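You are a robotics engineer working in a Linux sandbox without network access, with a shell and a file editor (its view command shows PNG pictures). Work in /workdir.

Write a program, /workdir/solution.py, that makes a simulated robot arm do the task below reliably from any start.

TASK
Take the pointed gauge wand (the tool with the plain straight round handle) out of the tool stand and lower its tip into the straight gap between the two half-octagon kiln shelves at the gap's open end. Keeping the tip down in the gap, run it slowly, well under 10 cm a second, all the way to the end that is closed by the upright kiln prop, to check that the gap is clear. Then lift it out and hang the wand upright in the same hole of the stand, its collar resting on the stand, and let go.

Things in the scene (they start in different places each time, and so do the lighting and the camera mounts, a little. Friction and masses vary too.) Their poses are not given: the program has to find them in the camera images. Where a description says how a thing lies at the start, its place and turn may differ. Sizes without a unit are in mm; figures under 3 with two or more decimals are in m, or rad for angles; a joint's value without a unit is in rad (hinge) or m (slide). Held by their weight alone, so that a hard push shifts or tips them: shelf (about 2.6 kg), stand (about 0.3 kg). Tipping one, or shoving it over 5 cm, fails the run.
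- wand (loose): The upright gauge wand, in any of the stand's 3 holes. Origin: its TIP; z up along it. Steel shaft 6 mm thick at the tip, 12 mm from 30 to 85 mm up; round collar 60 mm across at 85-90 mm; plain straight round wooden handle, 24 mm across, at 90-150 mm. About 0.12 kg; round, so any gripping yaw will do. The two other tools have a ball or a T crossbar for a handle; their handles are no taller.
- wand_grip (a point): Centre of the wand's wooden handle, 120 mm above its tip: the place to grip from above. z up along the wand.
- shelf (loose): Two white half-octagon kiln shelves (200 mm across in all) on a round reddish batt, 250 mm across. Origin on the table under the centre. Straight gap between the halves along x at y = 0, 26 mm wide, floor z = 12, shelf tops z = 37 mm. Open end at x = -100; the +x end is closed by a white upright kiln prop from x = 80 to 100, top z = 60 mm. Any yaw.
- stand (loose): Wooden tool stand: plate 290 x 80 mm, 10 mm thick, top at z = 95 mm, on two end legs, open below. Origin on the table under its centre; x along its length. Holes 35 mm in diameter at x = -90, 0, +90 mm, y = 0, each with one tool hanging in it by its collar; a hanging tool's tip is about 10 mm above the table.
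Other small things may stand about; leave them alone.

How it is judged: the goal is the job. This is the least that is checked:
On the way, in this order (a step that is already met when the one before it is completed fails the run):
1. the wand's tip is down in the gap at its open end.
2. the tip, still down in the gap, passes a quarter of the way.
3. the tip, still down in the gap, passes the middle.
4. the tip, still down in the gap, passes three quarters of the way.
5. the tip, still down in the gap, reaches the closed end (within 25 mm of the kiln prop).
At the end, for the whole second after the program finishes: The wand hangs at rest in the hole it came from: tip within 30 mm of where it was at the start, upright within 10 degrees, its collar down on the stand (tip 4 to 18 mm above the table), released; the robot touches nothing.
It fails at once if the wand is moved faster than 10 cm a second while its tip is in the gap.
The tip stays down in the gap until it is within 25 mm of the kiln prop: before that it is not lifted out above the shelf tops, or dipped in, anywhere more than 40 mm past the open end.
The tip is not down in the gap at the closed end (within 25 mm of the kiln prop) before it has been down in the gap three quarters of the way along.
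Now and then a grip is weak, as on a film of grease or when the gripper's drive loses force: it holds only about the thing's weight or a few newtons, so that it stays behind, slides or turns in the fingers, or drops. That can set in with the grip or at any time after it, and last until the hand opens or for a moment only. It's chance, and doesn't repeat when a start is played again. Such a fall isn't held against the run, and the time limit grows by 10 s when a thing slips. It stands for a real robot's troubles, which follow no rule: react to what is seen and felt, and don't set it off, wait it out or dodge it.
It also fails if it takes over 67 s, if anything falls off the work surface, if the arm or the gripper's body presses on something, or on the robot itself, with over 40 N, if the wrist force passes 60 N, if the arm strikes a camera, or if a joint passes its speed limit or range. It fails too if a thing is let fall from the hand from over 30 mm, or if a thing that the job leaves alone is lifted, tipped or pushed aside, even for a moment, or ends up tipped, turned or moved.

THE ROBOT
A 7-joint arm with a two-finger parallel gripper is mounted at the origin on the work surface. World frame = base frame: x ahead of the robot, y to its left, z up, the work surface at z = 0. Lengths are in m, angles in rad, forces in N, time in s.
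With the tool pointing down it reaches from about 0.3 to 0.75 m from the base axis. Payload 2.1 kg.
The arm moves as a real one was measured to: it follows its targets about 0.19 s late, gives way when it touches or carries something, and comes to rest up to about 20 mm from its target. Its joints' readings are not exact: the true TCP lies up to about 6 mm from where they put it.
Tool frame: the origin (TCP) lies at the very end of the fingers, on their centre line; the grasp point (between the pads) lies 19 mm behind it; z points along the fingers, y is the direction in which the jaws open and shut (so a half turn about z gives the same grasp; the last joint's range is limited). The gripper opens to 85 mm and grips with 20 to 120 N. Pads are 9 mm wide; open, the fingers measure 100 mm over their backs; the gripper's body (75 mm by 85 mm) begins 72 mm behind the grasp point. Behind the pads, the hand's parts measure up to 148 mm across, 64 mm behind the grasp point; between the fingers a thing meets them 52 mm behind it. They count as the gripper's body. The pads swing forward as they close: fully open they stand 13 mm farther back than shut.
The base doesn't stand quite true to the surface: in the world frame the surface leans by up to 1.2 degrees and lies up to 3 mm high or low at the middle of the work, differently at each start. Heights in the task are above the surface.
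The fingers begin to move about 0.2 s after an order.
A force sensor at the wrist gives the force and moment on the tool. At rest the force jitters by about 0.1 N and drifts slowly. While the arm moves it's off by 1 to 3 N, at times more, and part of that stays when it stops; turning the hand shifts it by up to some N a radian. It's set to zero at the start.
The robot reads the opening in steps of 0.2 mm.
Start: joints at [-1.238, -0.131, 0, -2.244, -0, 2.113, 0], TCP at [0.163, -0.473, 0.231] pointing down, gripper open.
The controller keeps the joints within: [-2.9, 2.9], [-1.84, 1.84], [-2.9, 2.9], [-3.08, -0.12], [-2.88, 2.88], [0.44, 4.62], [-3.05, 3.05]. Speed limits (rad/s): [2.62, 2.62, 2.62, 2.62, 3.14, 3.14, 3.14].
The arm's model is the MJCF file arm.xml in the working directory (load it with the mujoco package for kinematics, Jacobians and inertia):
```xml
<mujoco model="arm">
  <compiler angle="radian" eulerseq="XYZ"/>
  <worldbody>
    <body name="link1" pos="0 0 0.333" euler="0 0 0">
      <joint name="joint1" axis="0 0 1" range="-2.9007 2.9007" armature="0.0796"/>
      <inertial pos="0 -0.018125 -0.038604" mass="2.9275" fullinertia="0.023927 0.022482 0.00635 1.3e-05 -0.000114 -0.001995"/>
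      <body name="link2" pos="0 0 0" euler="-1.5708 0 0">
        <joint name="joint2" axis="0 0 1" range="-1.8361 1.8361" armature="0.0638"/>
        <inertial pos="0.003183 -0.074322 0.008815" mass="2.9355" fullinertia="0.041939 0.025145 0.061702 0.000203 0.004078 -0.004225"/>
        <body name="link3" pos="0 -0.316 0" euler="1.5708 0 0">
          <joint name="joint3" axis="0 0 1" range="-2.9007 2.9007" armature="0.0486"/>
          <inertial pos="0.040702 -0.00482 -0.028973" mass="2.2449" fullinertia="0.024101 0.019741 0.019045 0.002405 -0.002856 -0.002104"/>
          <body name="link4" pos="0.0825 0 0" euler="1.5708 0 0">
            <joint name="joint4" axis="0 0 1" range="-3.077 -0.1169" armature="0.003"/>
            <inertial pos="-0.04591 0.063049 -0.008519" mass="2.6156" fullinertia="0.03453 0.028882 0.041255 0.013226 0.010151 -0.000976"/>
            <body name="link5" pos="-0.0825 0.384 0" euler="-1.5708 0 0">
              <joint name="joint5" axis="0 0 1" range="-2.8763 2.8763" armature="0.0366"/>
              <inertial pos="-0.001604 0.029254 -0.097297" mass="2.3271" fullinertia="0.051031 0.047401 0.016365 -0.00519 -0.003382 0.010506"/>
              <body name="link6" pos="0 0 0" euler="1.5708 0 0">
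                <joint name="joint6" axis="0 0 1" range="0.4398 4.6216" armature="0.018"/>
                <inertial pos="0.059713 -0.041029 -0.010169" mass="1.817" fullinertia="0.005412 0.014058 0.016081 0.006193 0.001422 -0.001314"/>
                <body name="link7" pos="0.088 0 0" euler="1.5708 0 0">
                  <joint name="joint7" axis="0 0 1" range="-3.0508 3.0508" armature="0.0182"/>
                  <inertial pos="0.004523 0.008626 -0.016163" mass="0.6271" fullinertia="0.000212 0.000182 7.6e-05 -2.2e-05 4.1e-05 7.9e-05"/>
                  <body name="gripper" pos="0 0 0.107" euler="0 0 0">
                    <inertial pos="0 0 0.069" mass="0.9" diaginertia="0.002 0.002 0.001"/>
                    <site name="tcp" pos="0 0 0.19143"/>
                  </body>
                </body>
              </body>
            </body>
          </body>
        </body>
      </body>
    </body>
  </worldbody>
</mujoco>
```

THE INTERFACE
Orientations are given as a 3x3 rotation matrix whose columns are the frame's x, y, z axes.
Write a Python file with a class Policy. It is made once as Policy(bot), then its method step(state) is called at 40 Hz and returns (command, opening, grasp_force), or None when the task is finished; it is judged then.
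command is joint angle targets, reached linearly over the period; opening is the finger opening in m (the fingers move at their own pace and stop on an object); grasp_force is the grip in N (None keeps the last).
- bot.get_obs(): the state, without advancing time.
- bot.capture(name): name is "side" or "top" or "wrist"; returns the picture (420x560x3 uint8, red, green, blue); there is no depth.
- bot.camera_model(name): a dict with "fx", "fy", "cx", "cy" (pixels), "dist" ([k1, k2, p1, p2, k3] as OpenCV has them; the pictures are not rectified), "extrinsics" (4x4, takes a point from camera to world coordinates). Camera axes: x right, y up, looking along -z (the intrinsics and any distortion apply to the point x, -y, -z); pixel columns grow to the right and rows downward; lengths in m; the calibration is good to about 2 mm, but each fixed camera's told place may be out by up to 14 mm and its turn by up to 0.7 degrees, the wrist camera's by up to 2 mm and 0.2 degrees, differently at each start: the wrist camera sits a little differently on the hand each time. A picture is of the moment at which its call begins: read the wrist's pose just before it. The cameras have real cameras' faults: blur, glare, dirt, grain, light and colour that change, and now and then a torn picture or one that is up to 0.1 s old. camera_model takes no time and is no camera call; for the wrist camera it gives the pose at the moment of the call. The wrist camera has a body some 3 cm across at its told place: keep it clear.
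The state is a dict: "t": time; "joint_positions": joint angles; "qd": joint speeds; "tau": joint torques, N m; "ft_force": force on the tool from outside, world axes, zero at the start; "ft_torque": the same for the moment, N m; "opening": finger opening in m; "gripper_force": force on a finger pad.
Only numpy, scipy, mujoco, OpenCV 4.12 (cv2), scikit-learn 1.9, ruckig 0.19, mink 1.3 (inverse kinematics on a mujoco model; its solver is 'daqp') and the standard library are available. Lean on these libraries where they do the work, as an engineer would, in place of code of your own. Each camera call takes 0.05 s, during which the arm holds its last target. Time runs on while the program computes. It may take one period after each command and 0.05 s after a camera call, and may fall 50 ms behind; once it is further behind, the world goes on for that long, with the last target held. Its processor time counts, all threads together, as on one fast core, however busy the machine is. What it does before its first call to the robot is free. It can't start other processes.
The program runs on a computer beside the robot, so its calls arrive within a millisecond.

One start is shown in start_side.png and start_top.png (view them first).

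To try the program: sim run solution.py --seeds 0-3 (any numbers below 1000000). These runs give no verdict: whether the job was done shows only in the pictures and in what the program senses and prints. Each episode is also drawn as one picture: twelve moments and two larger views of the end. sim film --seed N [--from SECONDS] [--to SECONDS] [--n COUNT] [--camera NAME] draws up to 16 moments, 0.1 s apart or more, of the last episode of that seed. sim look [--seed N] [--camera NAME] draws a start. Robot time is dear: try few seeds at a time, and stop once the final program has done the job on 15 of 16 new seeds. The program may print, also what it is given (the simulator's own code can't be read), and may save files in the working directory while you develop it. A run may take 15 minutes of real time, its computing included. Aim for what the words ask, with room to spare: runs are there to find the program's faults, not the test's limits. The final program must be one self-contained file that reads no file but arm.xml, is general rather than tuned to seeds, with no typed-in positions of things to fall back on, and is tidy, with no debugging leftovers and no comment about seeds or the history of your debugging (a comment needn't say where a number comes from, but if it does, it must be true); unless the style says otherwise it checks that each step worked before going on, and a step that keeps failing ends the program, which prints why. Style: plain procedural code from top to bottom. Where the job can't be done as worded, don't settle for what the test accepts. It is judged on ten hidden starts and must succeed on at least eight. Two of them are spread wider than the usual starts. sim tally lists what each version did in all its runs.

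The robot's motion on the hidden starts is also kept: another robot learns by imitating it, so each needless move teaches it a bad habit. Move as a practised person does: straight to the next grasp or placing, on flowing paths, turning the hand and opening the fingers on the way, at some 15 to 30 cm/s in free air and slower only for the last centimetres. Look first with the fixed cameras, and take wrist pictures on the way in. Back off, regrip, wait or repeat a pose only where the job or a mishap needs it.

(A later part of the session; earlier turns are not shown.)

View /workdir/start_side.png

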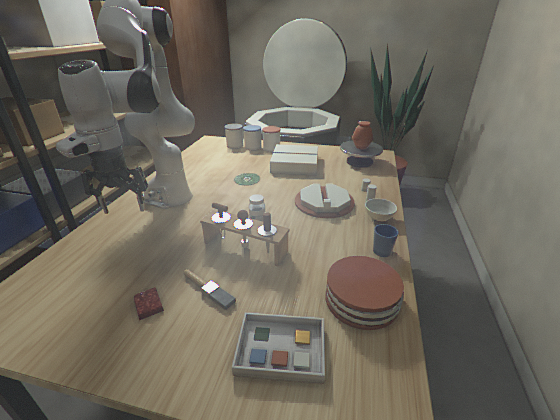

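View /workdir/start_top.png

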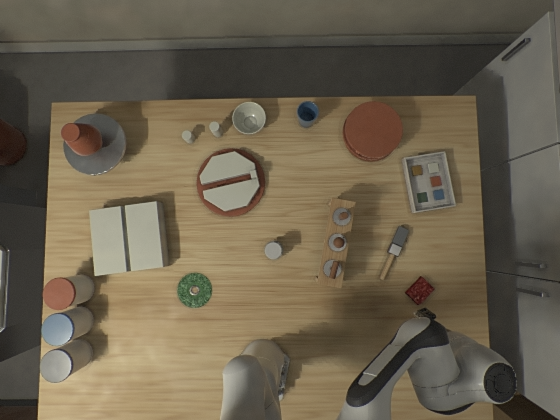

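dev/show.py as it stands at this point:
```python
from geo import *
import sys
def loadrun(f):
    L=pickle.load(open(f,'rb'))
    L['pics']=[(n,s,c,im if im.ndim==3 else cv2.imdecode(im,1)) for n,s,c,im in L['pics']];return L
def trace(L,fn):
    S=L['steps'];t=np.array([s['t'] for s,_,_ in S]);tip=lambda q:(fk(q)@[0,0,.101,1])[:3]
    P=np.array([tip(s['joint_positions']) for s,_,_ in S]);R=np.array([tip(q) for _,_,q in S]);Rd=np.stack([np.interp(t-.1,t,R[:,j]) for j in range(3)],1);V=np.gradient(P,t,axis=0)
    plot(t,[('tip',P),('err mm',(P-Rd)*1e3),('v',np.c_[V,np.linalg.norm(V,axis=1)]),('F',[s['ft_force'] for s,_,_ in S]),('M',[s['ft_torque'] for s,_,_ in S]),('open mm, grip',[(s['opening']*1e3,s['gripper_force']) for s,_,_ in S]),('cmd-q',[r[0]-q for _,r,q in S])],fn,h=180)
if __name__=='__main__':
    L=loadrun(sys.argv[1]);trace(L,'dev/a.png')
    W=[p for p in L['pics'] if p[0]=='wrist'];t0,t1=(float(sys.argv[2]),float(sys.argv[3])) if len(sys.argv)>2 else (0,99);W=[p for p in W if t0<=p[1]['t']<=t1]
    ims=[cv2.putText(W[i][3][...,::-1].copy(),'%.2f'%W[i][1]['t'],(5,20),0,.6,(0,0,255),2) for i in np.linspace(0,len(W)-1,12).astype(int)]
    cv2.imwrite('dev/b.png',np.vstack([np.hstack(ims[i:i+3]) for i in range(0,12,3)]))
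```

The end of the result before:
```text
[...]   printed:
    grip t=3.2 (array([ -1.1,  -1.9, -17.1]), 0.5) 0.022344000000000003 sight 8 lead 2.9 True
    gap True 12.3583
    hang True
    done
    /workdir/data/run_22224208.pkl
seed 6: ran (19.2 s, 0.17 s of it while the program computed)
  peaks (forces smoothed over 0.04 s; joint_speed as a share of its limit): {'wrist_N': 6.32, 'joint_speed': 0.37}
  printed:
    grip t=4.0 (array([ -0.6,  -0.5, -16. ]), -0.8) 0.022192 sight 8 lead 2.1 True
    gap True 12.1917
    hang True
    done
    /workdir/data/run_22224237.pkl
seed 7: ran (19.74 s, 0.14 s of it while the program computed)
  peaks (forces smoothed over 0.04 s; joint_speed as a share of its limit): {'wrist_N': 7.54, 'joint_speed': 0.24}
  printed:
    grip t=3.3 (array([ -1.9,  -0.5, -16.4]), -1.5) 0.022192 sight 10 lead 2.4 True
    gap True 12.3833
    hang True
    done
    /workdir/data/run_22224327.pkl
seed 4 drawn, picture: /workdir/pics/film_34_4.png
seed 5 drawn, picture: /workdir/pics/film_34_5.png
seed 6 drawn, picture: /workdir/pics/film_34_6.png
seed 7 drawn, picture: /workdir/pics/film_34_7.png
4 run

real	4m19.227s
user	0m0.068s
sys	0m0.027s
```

```bash
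cd /workdir; python dev/show.py data/run_22224208.pkl 2 20
```

View /workdir/dev/a.png

```bash
cd /workdir; time sim run dev/try.py --seeds 24-35 | grep -v drawn
```

```text
Traceback (most recent call last):
  File "/workdir/dev/show.py", line 11, in <module>
    L=loadrun(sys.argv[1]);trace(L,'dev/a.png')
  File "/workdir/dev/show.py", line 4, in loadrun
    L=pickle.load(open(f,'rb'))
ModuleNotFoundError: No module named 'program'
```

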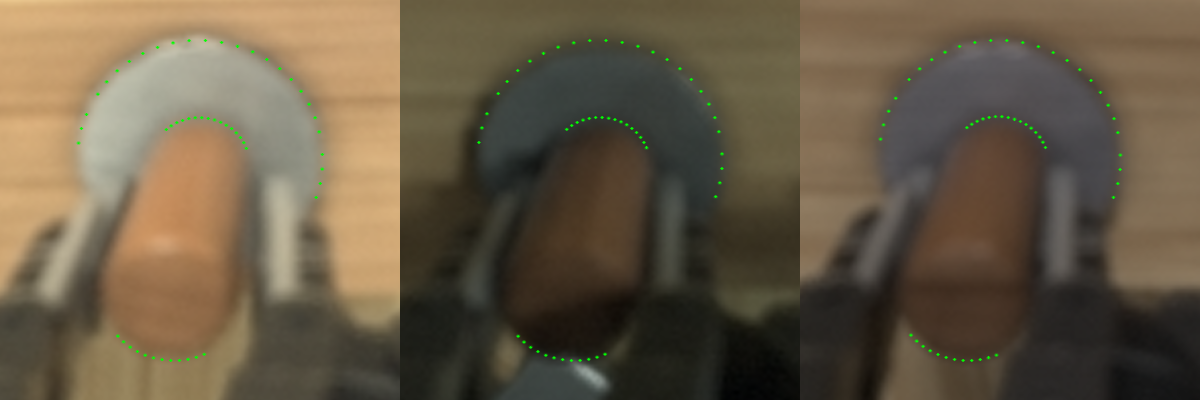

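```text
seed 24: ran (18.75 s, 0.15 s of it while the program computed)
  peaks (forces smoothed over 0.04 s; joint_speed as a share of its limit): {'wrist_N': 10.75, 'joint_speed': 0.4}
  printed:
    grip t=4.0 (array([ -0.7,   2.2, -16. ]), -2.7) 0.022344000000000003 sight 9 lead 4.4 True
    gap True 11.7167
    hang True
    done
    /workdir/data/run_22250672.pkl
seed 25: ran (19.37 s, 0.1 s of it while the program computed)
  peaks (forces smoothed over 0.04 s; joint_speed as a share of its limit): {'wrist_N': 4.84, 'joint_speed': 0.24}
  printed:
    grip t=3.8 (array([ -1.2,   1.9, -16.9]), -1.7) 0.022192 sight 8 lead 2.4 True
    gap True 12.3
    hang True
    done
    /workdir/data/run_22252804.pkl
seed 26: ran (21.01 s, 0.21 s of it while the program computed)
  peaks (forces smoothed over 0.04 s; joint_speed as a share of its limit): {'wrist_N': 9.33, 'joint_speed': 0.34}
  printed:
    grip t=4.8 (array([ -0.4,  -1.1, -16.2]), 0.9) 0.021888 sight 10 lead 4.6 True
    gap True 13.3
    hang True
    done
    /workdir/data/run_22253876.pkl
seed 27: ran (20.28 s, 0.16 s of it while the program computed)
  peaks (forces smoothed over 0.04 s; joint_speed as a share of its limit): {'wrist_N': 9.44, 'joint_speed': 0.27}
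  printed:
    grip t=3.9 (array([ -1.7,  -1.8, -16.4]), 0.4) 0.022344000000000003 sight 11 lead 5.5 True
    gap True 12.925
    hang True
    done
    /workdir/data/run_22253253.pkl
seed 28: stopped at 7.37 s: the force at the wrist passed 60 N (7.37 s, 0.09 s of it while the program computed)
  peaks (forces smoothed over 0.04 s; joint_speed as a share of its limit): {'wrist_N': 67.83, 'joint_speed': 0.63}
  printed:
    grip t=4.3 (array([ -0.4,   0.2, -15.8]), -1.6) 0.022344000000000003 sight 9 lead 2.2 True
seed 29: ran (18.64 s, 0.19 s of it while the program computed)
  peaks (forces smoothed over 0.04 s; joint_speed as a share of its limit): {'wrist_N': 6.11, 'joint_speed': 0.26}
  printed:
    grip t=3.8 (array([ -0.6,   0.1, -16.6]), -1.5) 0.022192 sight 7 lead 3.1 True
    gap True 12.0667
    hang True
    done
    /workdir/data/run_22275076.pkl
seed 30: ran (19.4 s, 0.2 s of it while the program computed)
  peaks (forces smoothed over 0.04 s; joint_speed as a share of its limit): {'wrist_N': 5.68, 'joint_speed': 0.29}
  printed:
    grip t=3.6 (array([ -1.6,  -0.9, -16.2]), 0.1) 0.022192 sight 10 lead 4.8 True
    gap True 11.8
    hang True
    done
    /workdir/data/run_22275196.pkl
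seed 31: ran (20.81 s, 0.18 s of it while the program computed)
  peaks (forces smoothed over 0.04 s; joint_speed as a share of its limit): {'wrist_N': 5.15, 'joint_speed': 0.29}
  printed:
    grip t=3.5 (array([ -1.4,  -2.6, -16.3]), -0.9) 0.022344000000000003 sight 10 lead 4.0 True
    gap True 12.7167
    hang True
    done
    /workdir/data/run_22276846.pkl
seed 32: ran (19.6 s, 0.15 s of it while the program computed)
  peaks (forces smoothed over 0.04 s; joint_speed as a share of its limit): {'wrist_N': 7.72, 'joint_speed': 0.43}
  printed:
    grip t=4.2 (array([ -1.3,  -1. , -15.8]), 0.9) 0.022192 sight 8 lead 3.4 True
    gap True 12.6
    hang True
    done
    /workdir/data/run_22283365.pkl
seed 33: ran (20.35 s, 0.2 s of it while the program computed)
  peaks (forces smoothed over 0.04 s; joint_speed as a share of its limit): {'wrist_N': 5.44, 'joint_speed': 0.25}
  printed:
    grip t=3.9 (array([ -1.5,  -0.3, -16.3]), -0.1) 0.022344000000000003 sight 6 lead 2.8 True
    gap True 12.9667
    hang True
    done
    /workdir/data/run_22296094.pkl
seed 34: ran (19.89 s, 0.19 s of it while the program computed)
  peaks (forces smoothed over 0.04 s; joint_speed as a share of its limit): {'wrist_N': 9.69, 'joint_speed': 0.24}
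  printed:
    grip t=3.4 (array([ -1.8,  -0. , -16.4]), 1.1) 0.021888 sight 6 lead 3.3 True
    gap True 11.975
    hang True
    done
    /workdir/data/run_22296475.pkl
seed 35: ran (19.47 s, 0.15 s of it while the program computed)
  peaks (forces smoothed over 0.04 s; joint_speed as a share of its limit): {'wrist_N': 5.15, 'joint_speed': 0.38}
  printed:
    grip t=4.3 (array([ -0.7,  -1. , -17.8]), 1.3) 0.021888 sight 10 lead 6.9 True
    gap True 12.4833
    hang True
    done
    /workdir/data/run_22298058.pkl
12 run

real	12m22.624s
user	0m0.085s
sys	0m0.027s
```

```bash
cd /workdir; sim film --seed 28 --from 5.8 --to 7.4 --n 12 --camera wrist; sim film --seed 28 --from 5.8 --to 7.4 --n 12 --camera side; sed -i 's/^import sys$/import sys, v; sys.modules["program"]=v/' dev/show.py; python dev/show.py data/run_22224208.pkl 2 20; ls pics | tail -5
```

View /workdir/dev/a.png

```text
picture: /workdir/pics/part_0_28.png
picture: /workdir/pics/part_1_28.png
film_46_34.png
film_46_35.png
look_1.png
part_0_28.png
part_1_28.png
```

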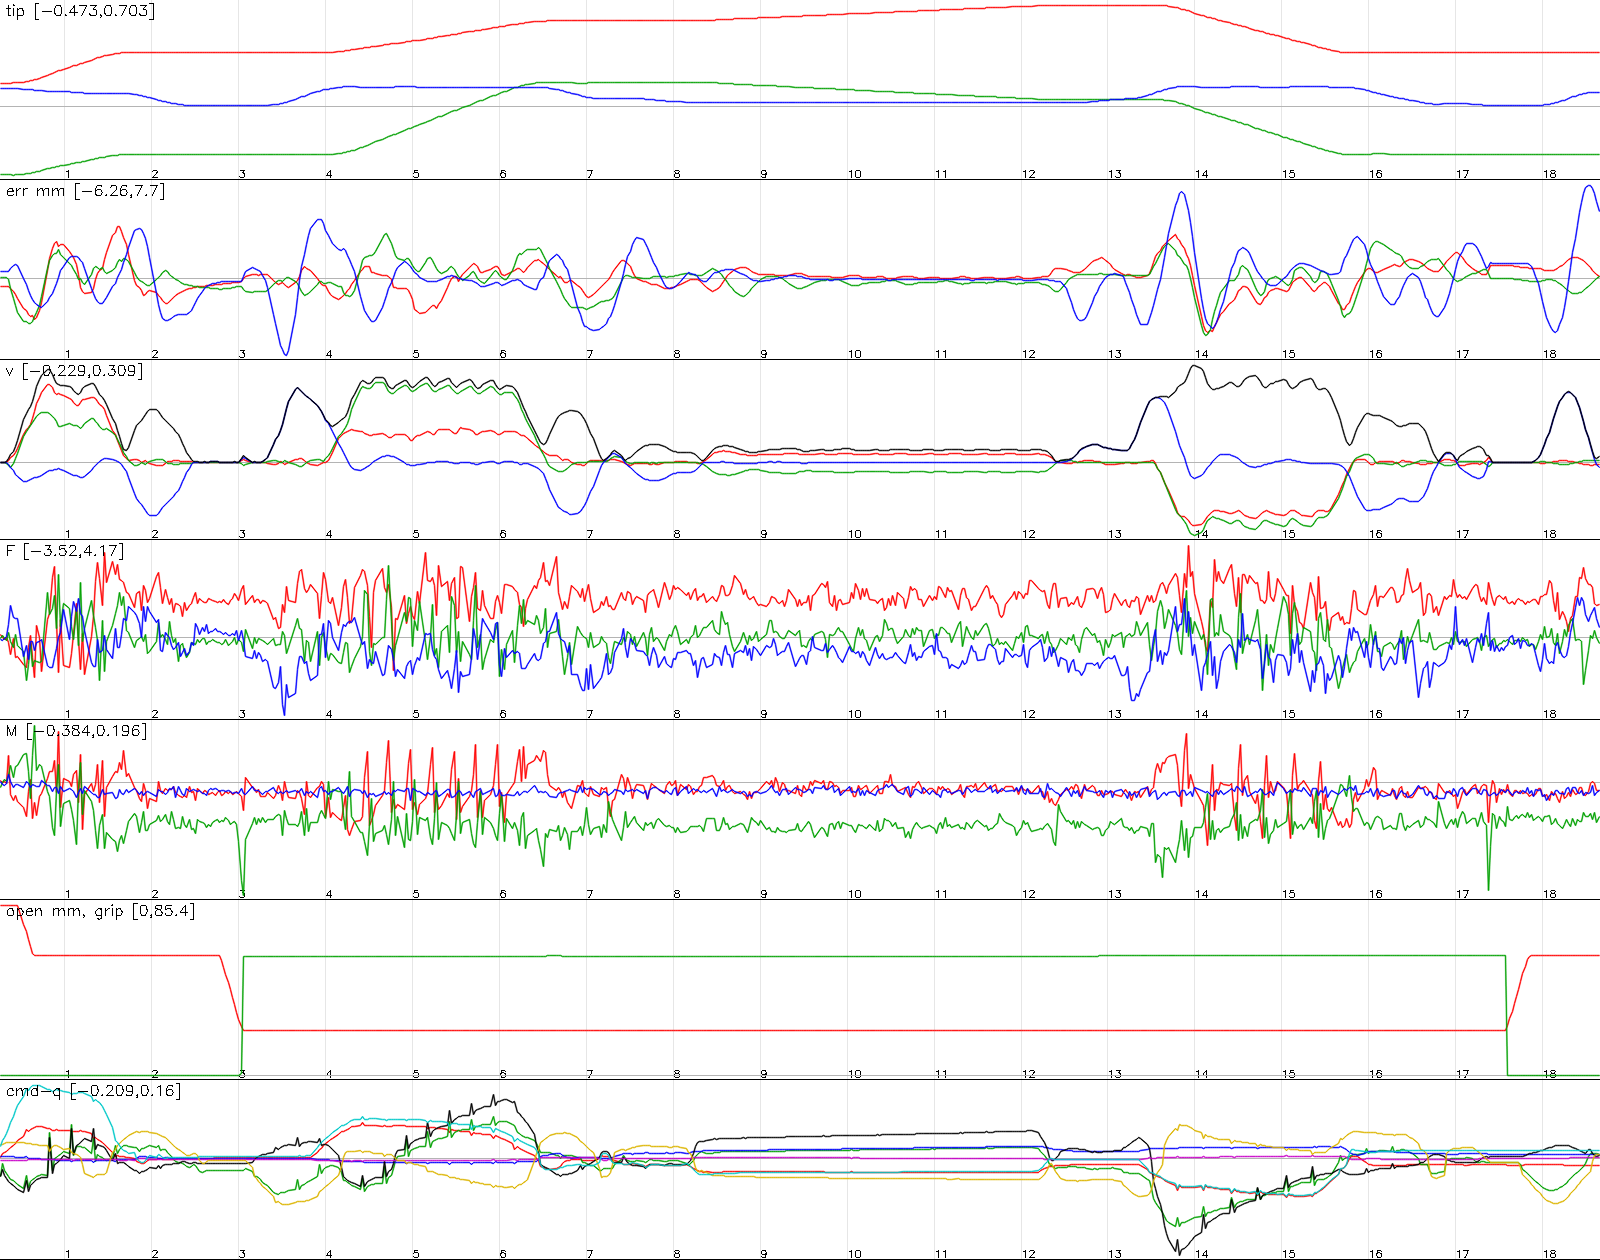

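View /workdir/pics/part_0_28.png

View /workdir/pics/part_1_28.png

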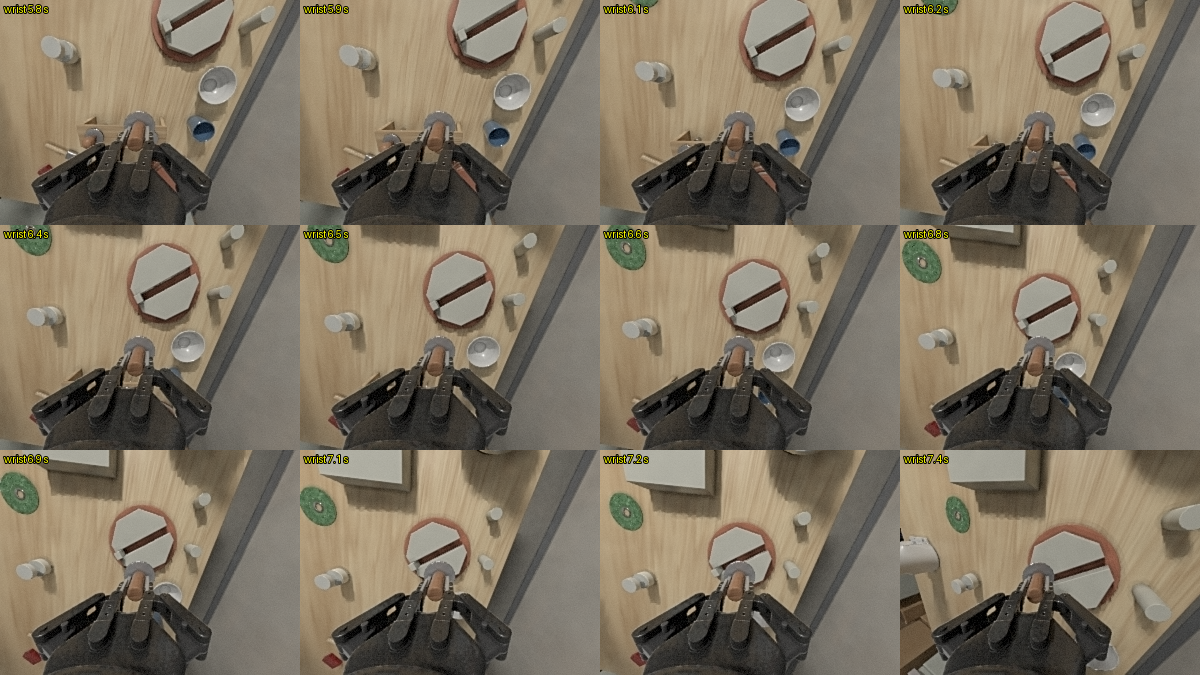

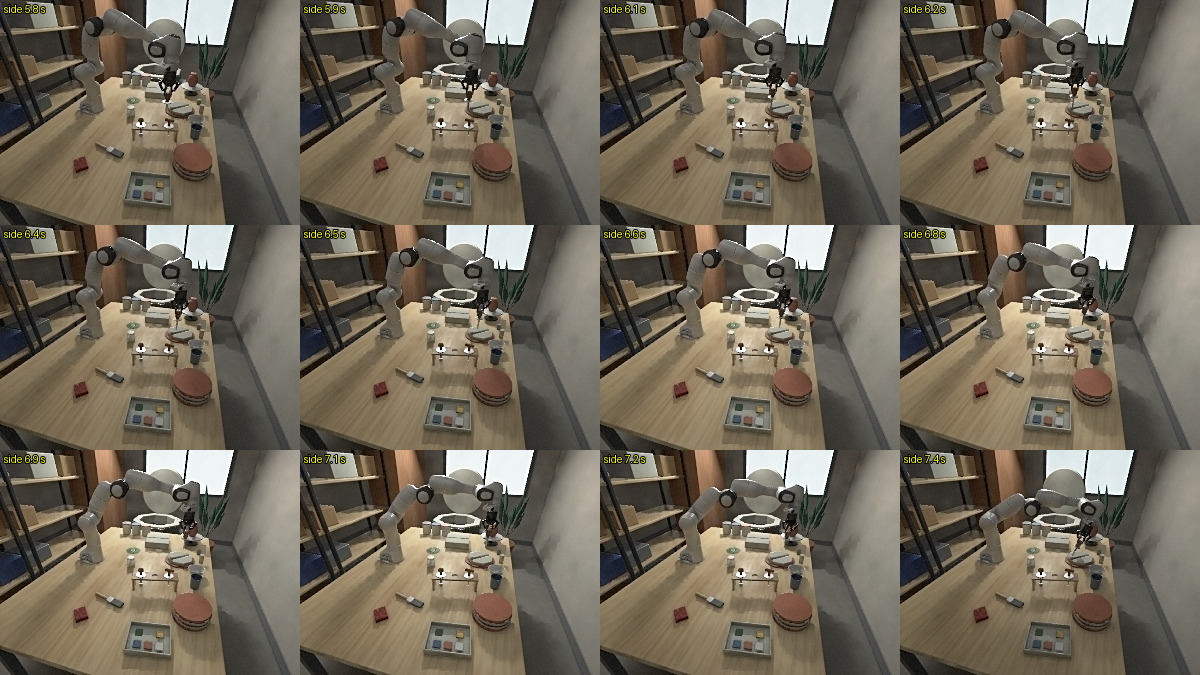

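```bash
cd /workdir; sim tally; cat > dev/sum.py <<'E'
from show import *
from v import *
np.set_printoptions(precision=1,suppress=True,linewidth=200)
for f in sys.argv[1:]:
    L=loadrun(f);S=L['steps'];t=np.array([s['t'] for s,_,_ in S]);F=np.array([s['ft_force'] for s,_,_ in S]);G=np.array([s['gripper_force'] for s,_,_ in S]);O=np.array([s['opening'] for s,_,_ in S]);C=np.array([r[1] for _,r,_ in S])
    tg,g=L['grips'][0];k=(t>tg+.1)&(C==0);sh=L['scene'].shelf.pose
    P=place(np.linalg.inv(sh),np.array([place(fk(s['joint_positions'])@g.held,[0,0,-.12]) for s,_,_ in S]));V=np.linalg.norm(np.gradient(P,t,axis=0),axis=1)
    ing=(abs(P[:,0])<.11)&(abs(P[:,1])<.02)&(P[:,2]<.04);run=ing&(P[:,0]>-.08)&(P[:,0]<.06)
    fs=[foot_shift(in_hand_frame(make_view(im,c,fk(s['joint_positions']))),g.held)-g.foot for n,s,c,im in L['pics'] if n=='wrist' and tg<s['t']<t[k][-1]]
    i=np.linalg.norm(F,axis=1).argmax()
    print(f[-12:-4],'Fmax',F[i],'t%.1f/%.1f'%(t[i],t[-1]),'grip',np.array([G[k].min(),np.ptp(O[k])*1e3]),'foot',np.array([min(fs),max(fs)]),'vgap %.1f'%(V[ing].max()*100),'x',np.array([P[ing,0].min(),P[ing,0].max()])*1e3,'y %.1f'%(abs(P[ing,1]).max()*1e3),'z',np.array([P[ing,2].min(),P[run,2].max()])*1e3,'Frun %.1f'%abs(F[run]-np.median(F[run],0)).max(),'shelf',sh[:3,3]*1e3,L['scene'].shelf.sightings)
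E
OMP_NUM_THREADS=1 python dev/sum.py data/run_222*
```

```text
version 1, dev/cap.py: 24 runs, on seeds 0-23; peak wrist force 0 N, highest fall 0 mm, largest shift of a thing to be left alone 0 mm
version 2, dev/ex1.py: 2 runs, on seeds 0,2; peak wrist force 2 N, highest fall 0 mm, largest shift of a thing to be left alone 0 mm
version 3, dev/try.py: 4 runs, on seeds 0-3; peak wrist force 6 N, highest fall 0 mm, largest shift of a thing to be left alone 427 mm
version 4, dev/try.py: 16 runs, on seeds 4-7,24-35; peak wrist force 68 N, highest fall 0 mm, largest shift of a thing to be left alone 448 mm
The program as it stands hasn't run.
22224208 Fmax [4.2 0.  1.2] t13.9/18.7 grip [59.7  0. ] foot [0.1 1. ] vgap 5.8 x [-90.5  69.3] y 1.6 z [21.3 22.2] Frun 1.0 shelf [658.8 100.5   2.6] 12
22224237 Fmax [-0.7  0.3  9.2] t16.5/17.8 grip [58.7  0. ] foot [-0.5  0.1] vgap 5.9 x [-90.5  69.3] y 1.7 z [20.8 22.8] Frun 1.0 shelf [663.3   1.5   3.8] 12
22224327 Fmax [-3.3  1.1 10.3] t17.0/18.3 grip [59.1  0. ] foot [0.1 0.6] vgap 5.9 x [-89.2  69. ] y 1.7 z [21.5 23.2] Frun 1.0 shelf [491.1 117.6   5.9] 6
22224791 Fmax [-4.2  5.9 28.4] t17.2/18.5 grip [58.8  0. ] foot [-0.3  0.2] vgap 5.7 x [-89.3  69.1] y 1.0 z [20.6 22.7] Frun 1.0 shelf [658.2  54.6  -0.4] 6
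22250672 Fmax [-9.2  3.9 24.2] t16.0/17.3 grip [59.4  0. ] foot [-0.8  0.5] vgap 6.1 x [-91.6  69.5] y 1.6 z [21.3 24.9] Frun 1.3 shelf [629.8  71.7   5.8] 12
22252804 Fmax [-1.1  0.4  4.1] t16.8/18.0 grip [58.7  0. ] foot [-0.5  0.2] vgap 6.0 x [-90.6  69. ] y 0.9 z [20.8 22.5] Frun 1.2 shelf [484.3  78.    0.1] 12
22253253 Fmax [-2.2 -3.4 -2.7] t5.5/18.9 grip [59.6  0. ] foot [-0.3  0.2] vgap 5.5 x [-90.   69.3] y 0.8 z [21.3 24.1] Frun 1.2 shelf [531.2 119.8   5.3] 13
22253876 Fmax [-6.7  3.1 21.5] t17.9/19.6 grip [59.4  0. ] foot [-1.2  0.7] vgap 5.6 x [-91.5  68.8] y 1.6 z [19.2 21.9] Frun 1.0 shelf [655.6 143.8  -3.3] 11
22275076 Fmax [ 0.1 -5.1 -0.8] t13.9/17.2 grip [59.5  0. ] foot [-0.5  0.5] vgap 5.5 x [-89.4  68.8] y 2.1 z [21.3 24.6] Frun 1.1 shelf [520.2  16.6  -0. ] 10
22275196 Fmax [-4.5  3.2 17.8] t16.7/18.0 grip [59.4  0. ] foot [-0.7  0.1] vgap 5.8 x [-91.   69.3] y 1.1 z [21.3 22.2] Frun 1.0 shelf [665.4  38.4   0.2] 10
22276846 Fmax [ 0.2 -1.1 -4.4] t3.8/19.4 grip [59.8  0. ] foot [-0.1  0.9] vgap 6.1 x [-90.1  69.3] y 2.2 z [21.4 26.2] Frun 0.9 shelf [493.1 190.5   4.6] 12
22283365 Fmax [-9.5  1.  23.7] t16.9/18.2 grip [59.1  0. ] foot [-0.6  0.4] vgap 5.6 x [-89.4  69.6] y 1.4 z [21.8 24. ] Frun 1.0 shelf [622.5 207.8   4.9] 13
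22296094 Fmax [ 0.2  2.9 -3.4] t14.7/18.9 grip [58.7  0. ] foot [-0.2  0.4] vgap 5.8 x [-89.4  69.3] y 1.1 z [21.8 22.9] Frun 1.1 shelf [615.  186.7  -3.1] 7
22296475 Fmax [ 0.7  1.6 -3.8] t3.8/18.4 grip [58.7  0. ] foot [-0.2  0.3] vgap 5.8 x [-91.1  68.9] y 1.0 z [21.5 22.6] Frun 1.1 shelf [454.7 169.5  -0.6] 11
22298058 Fmax [-3.   0.9  8.8] t16.8/18.0 grip [59.1  0. ] foot [-0.8  0.2] vgap 5.3 x [-90.1  69.3] y 1.5 z [20.5 22.5] Frun 1.0 shelf [463.1  16.4  -0.1] 14
```

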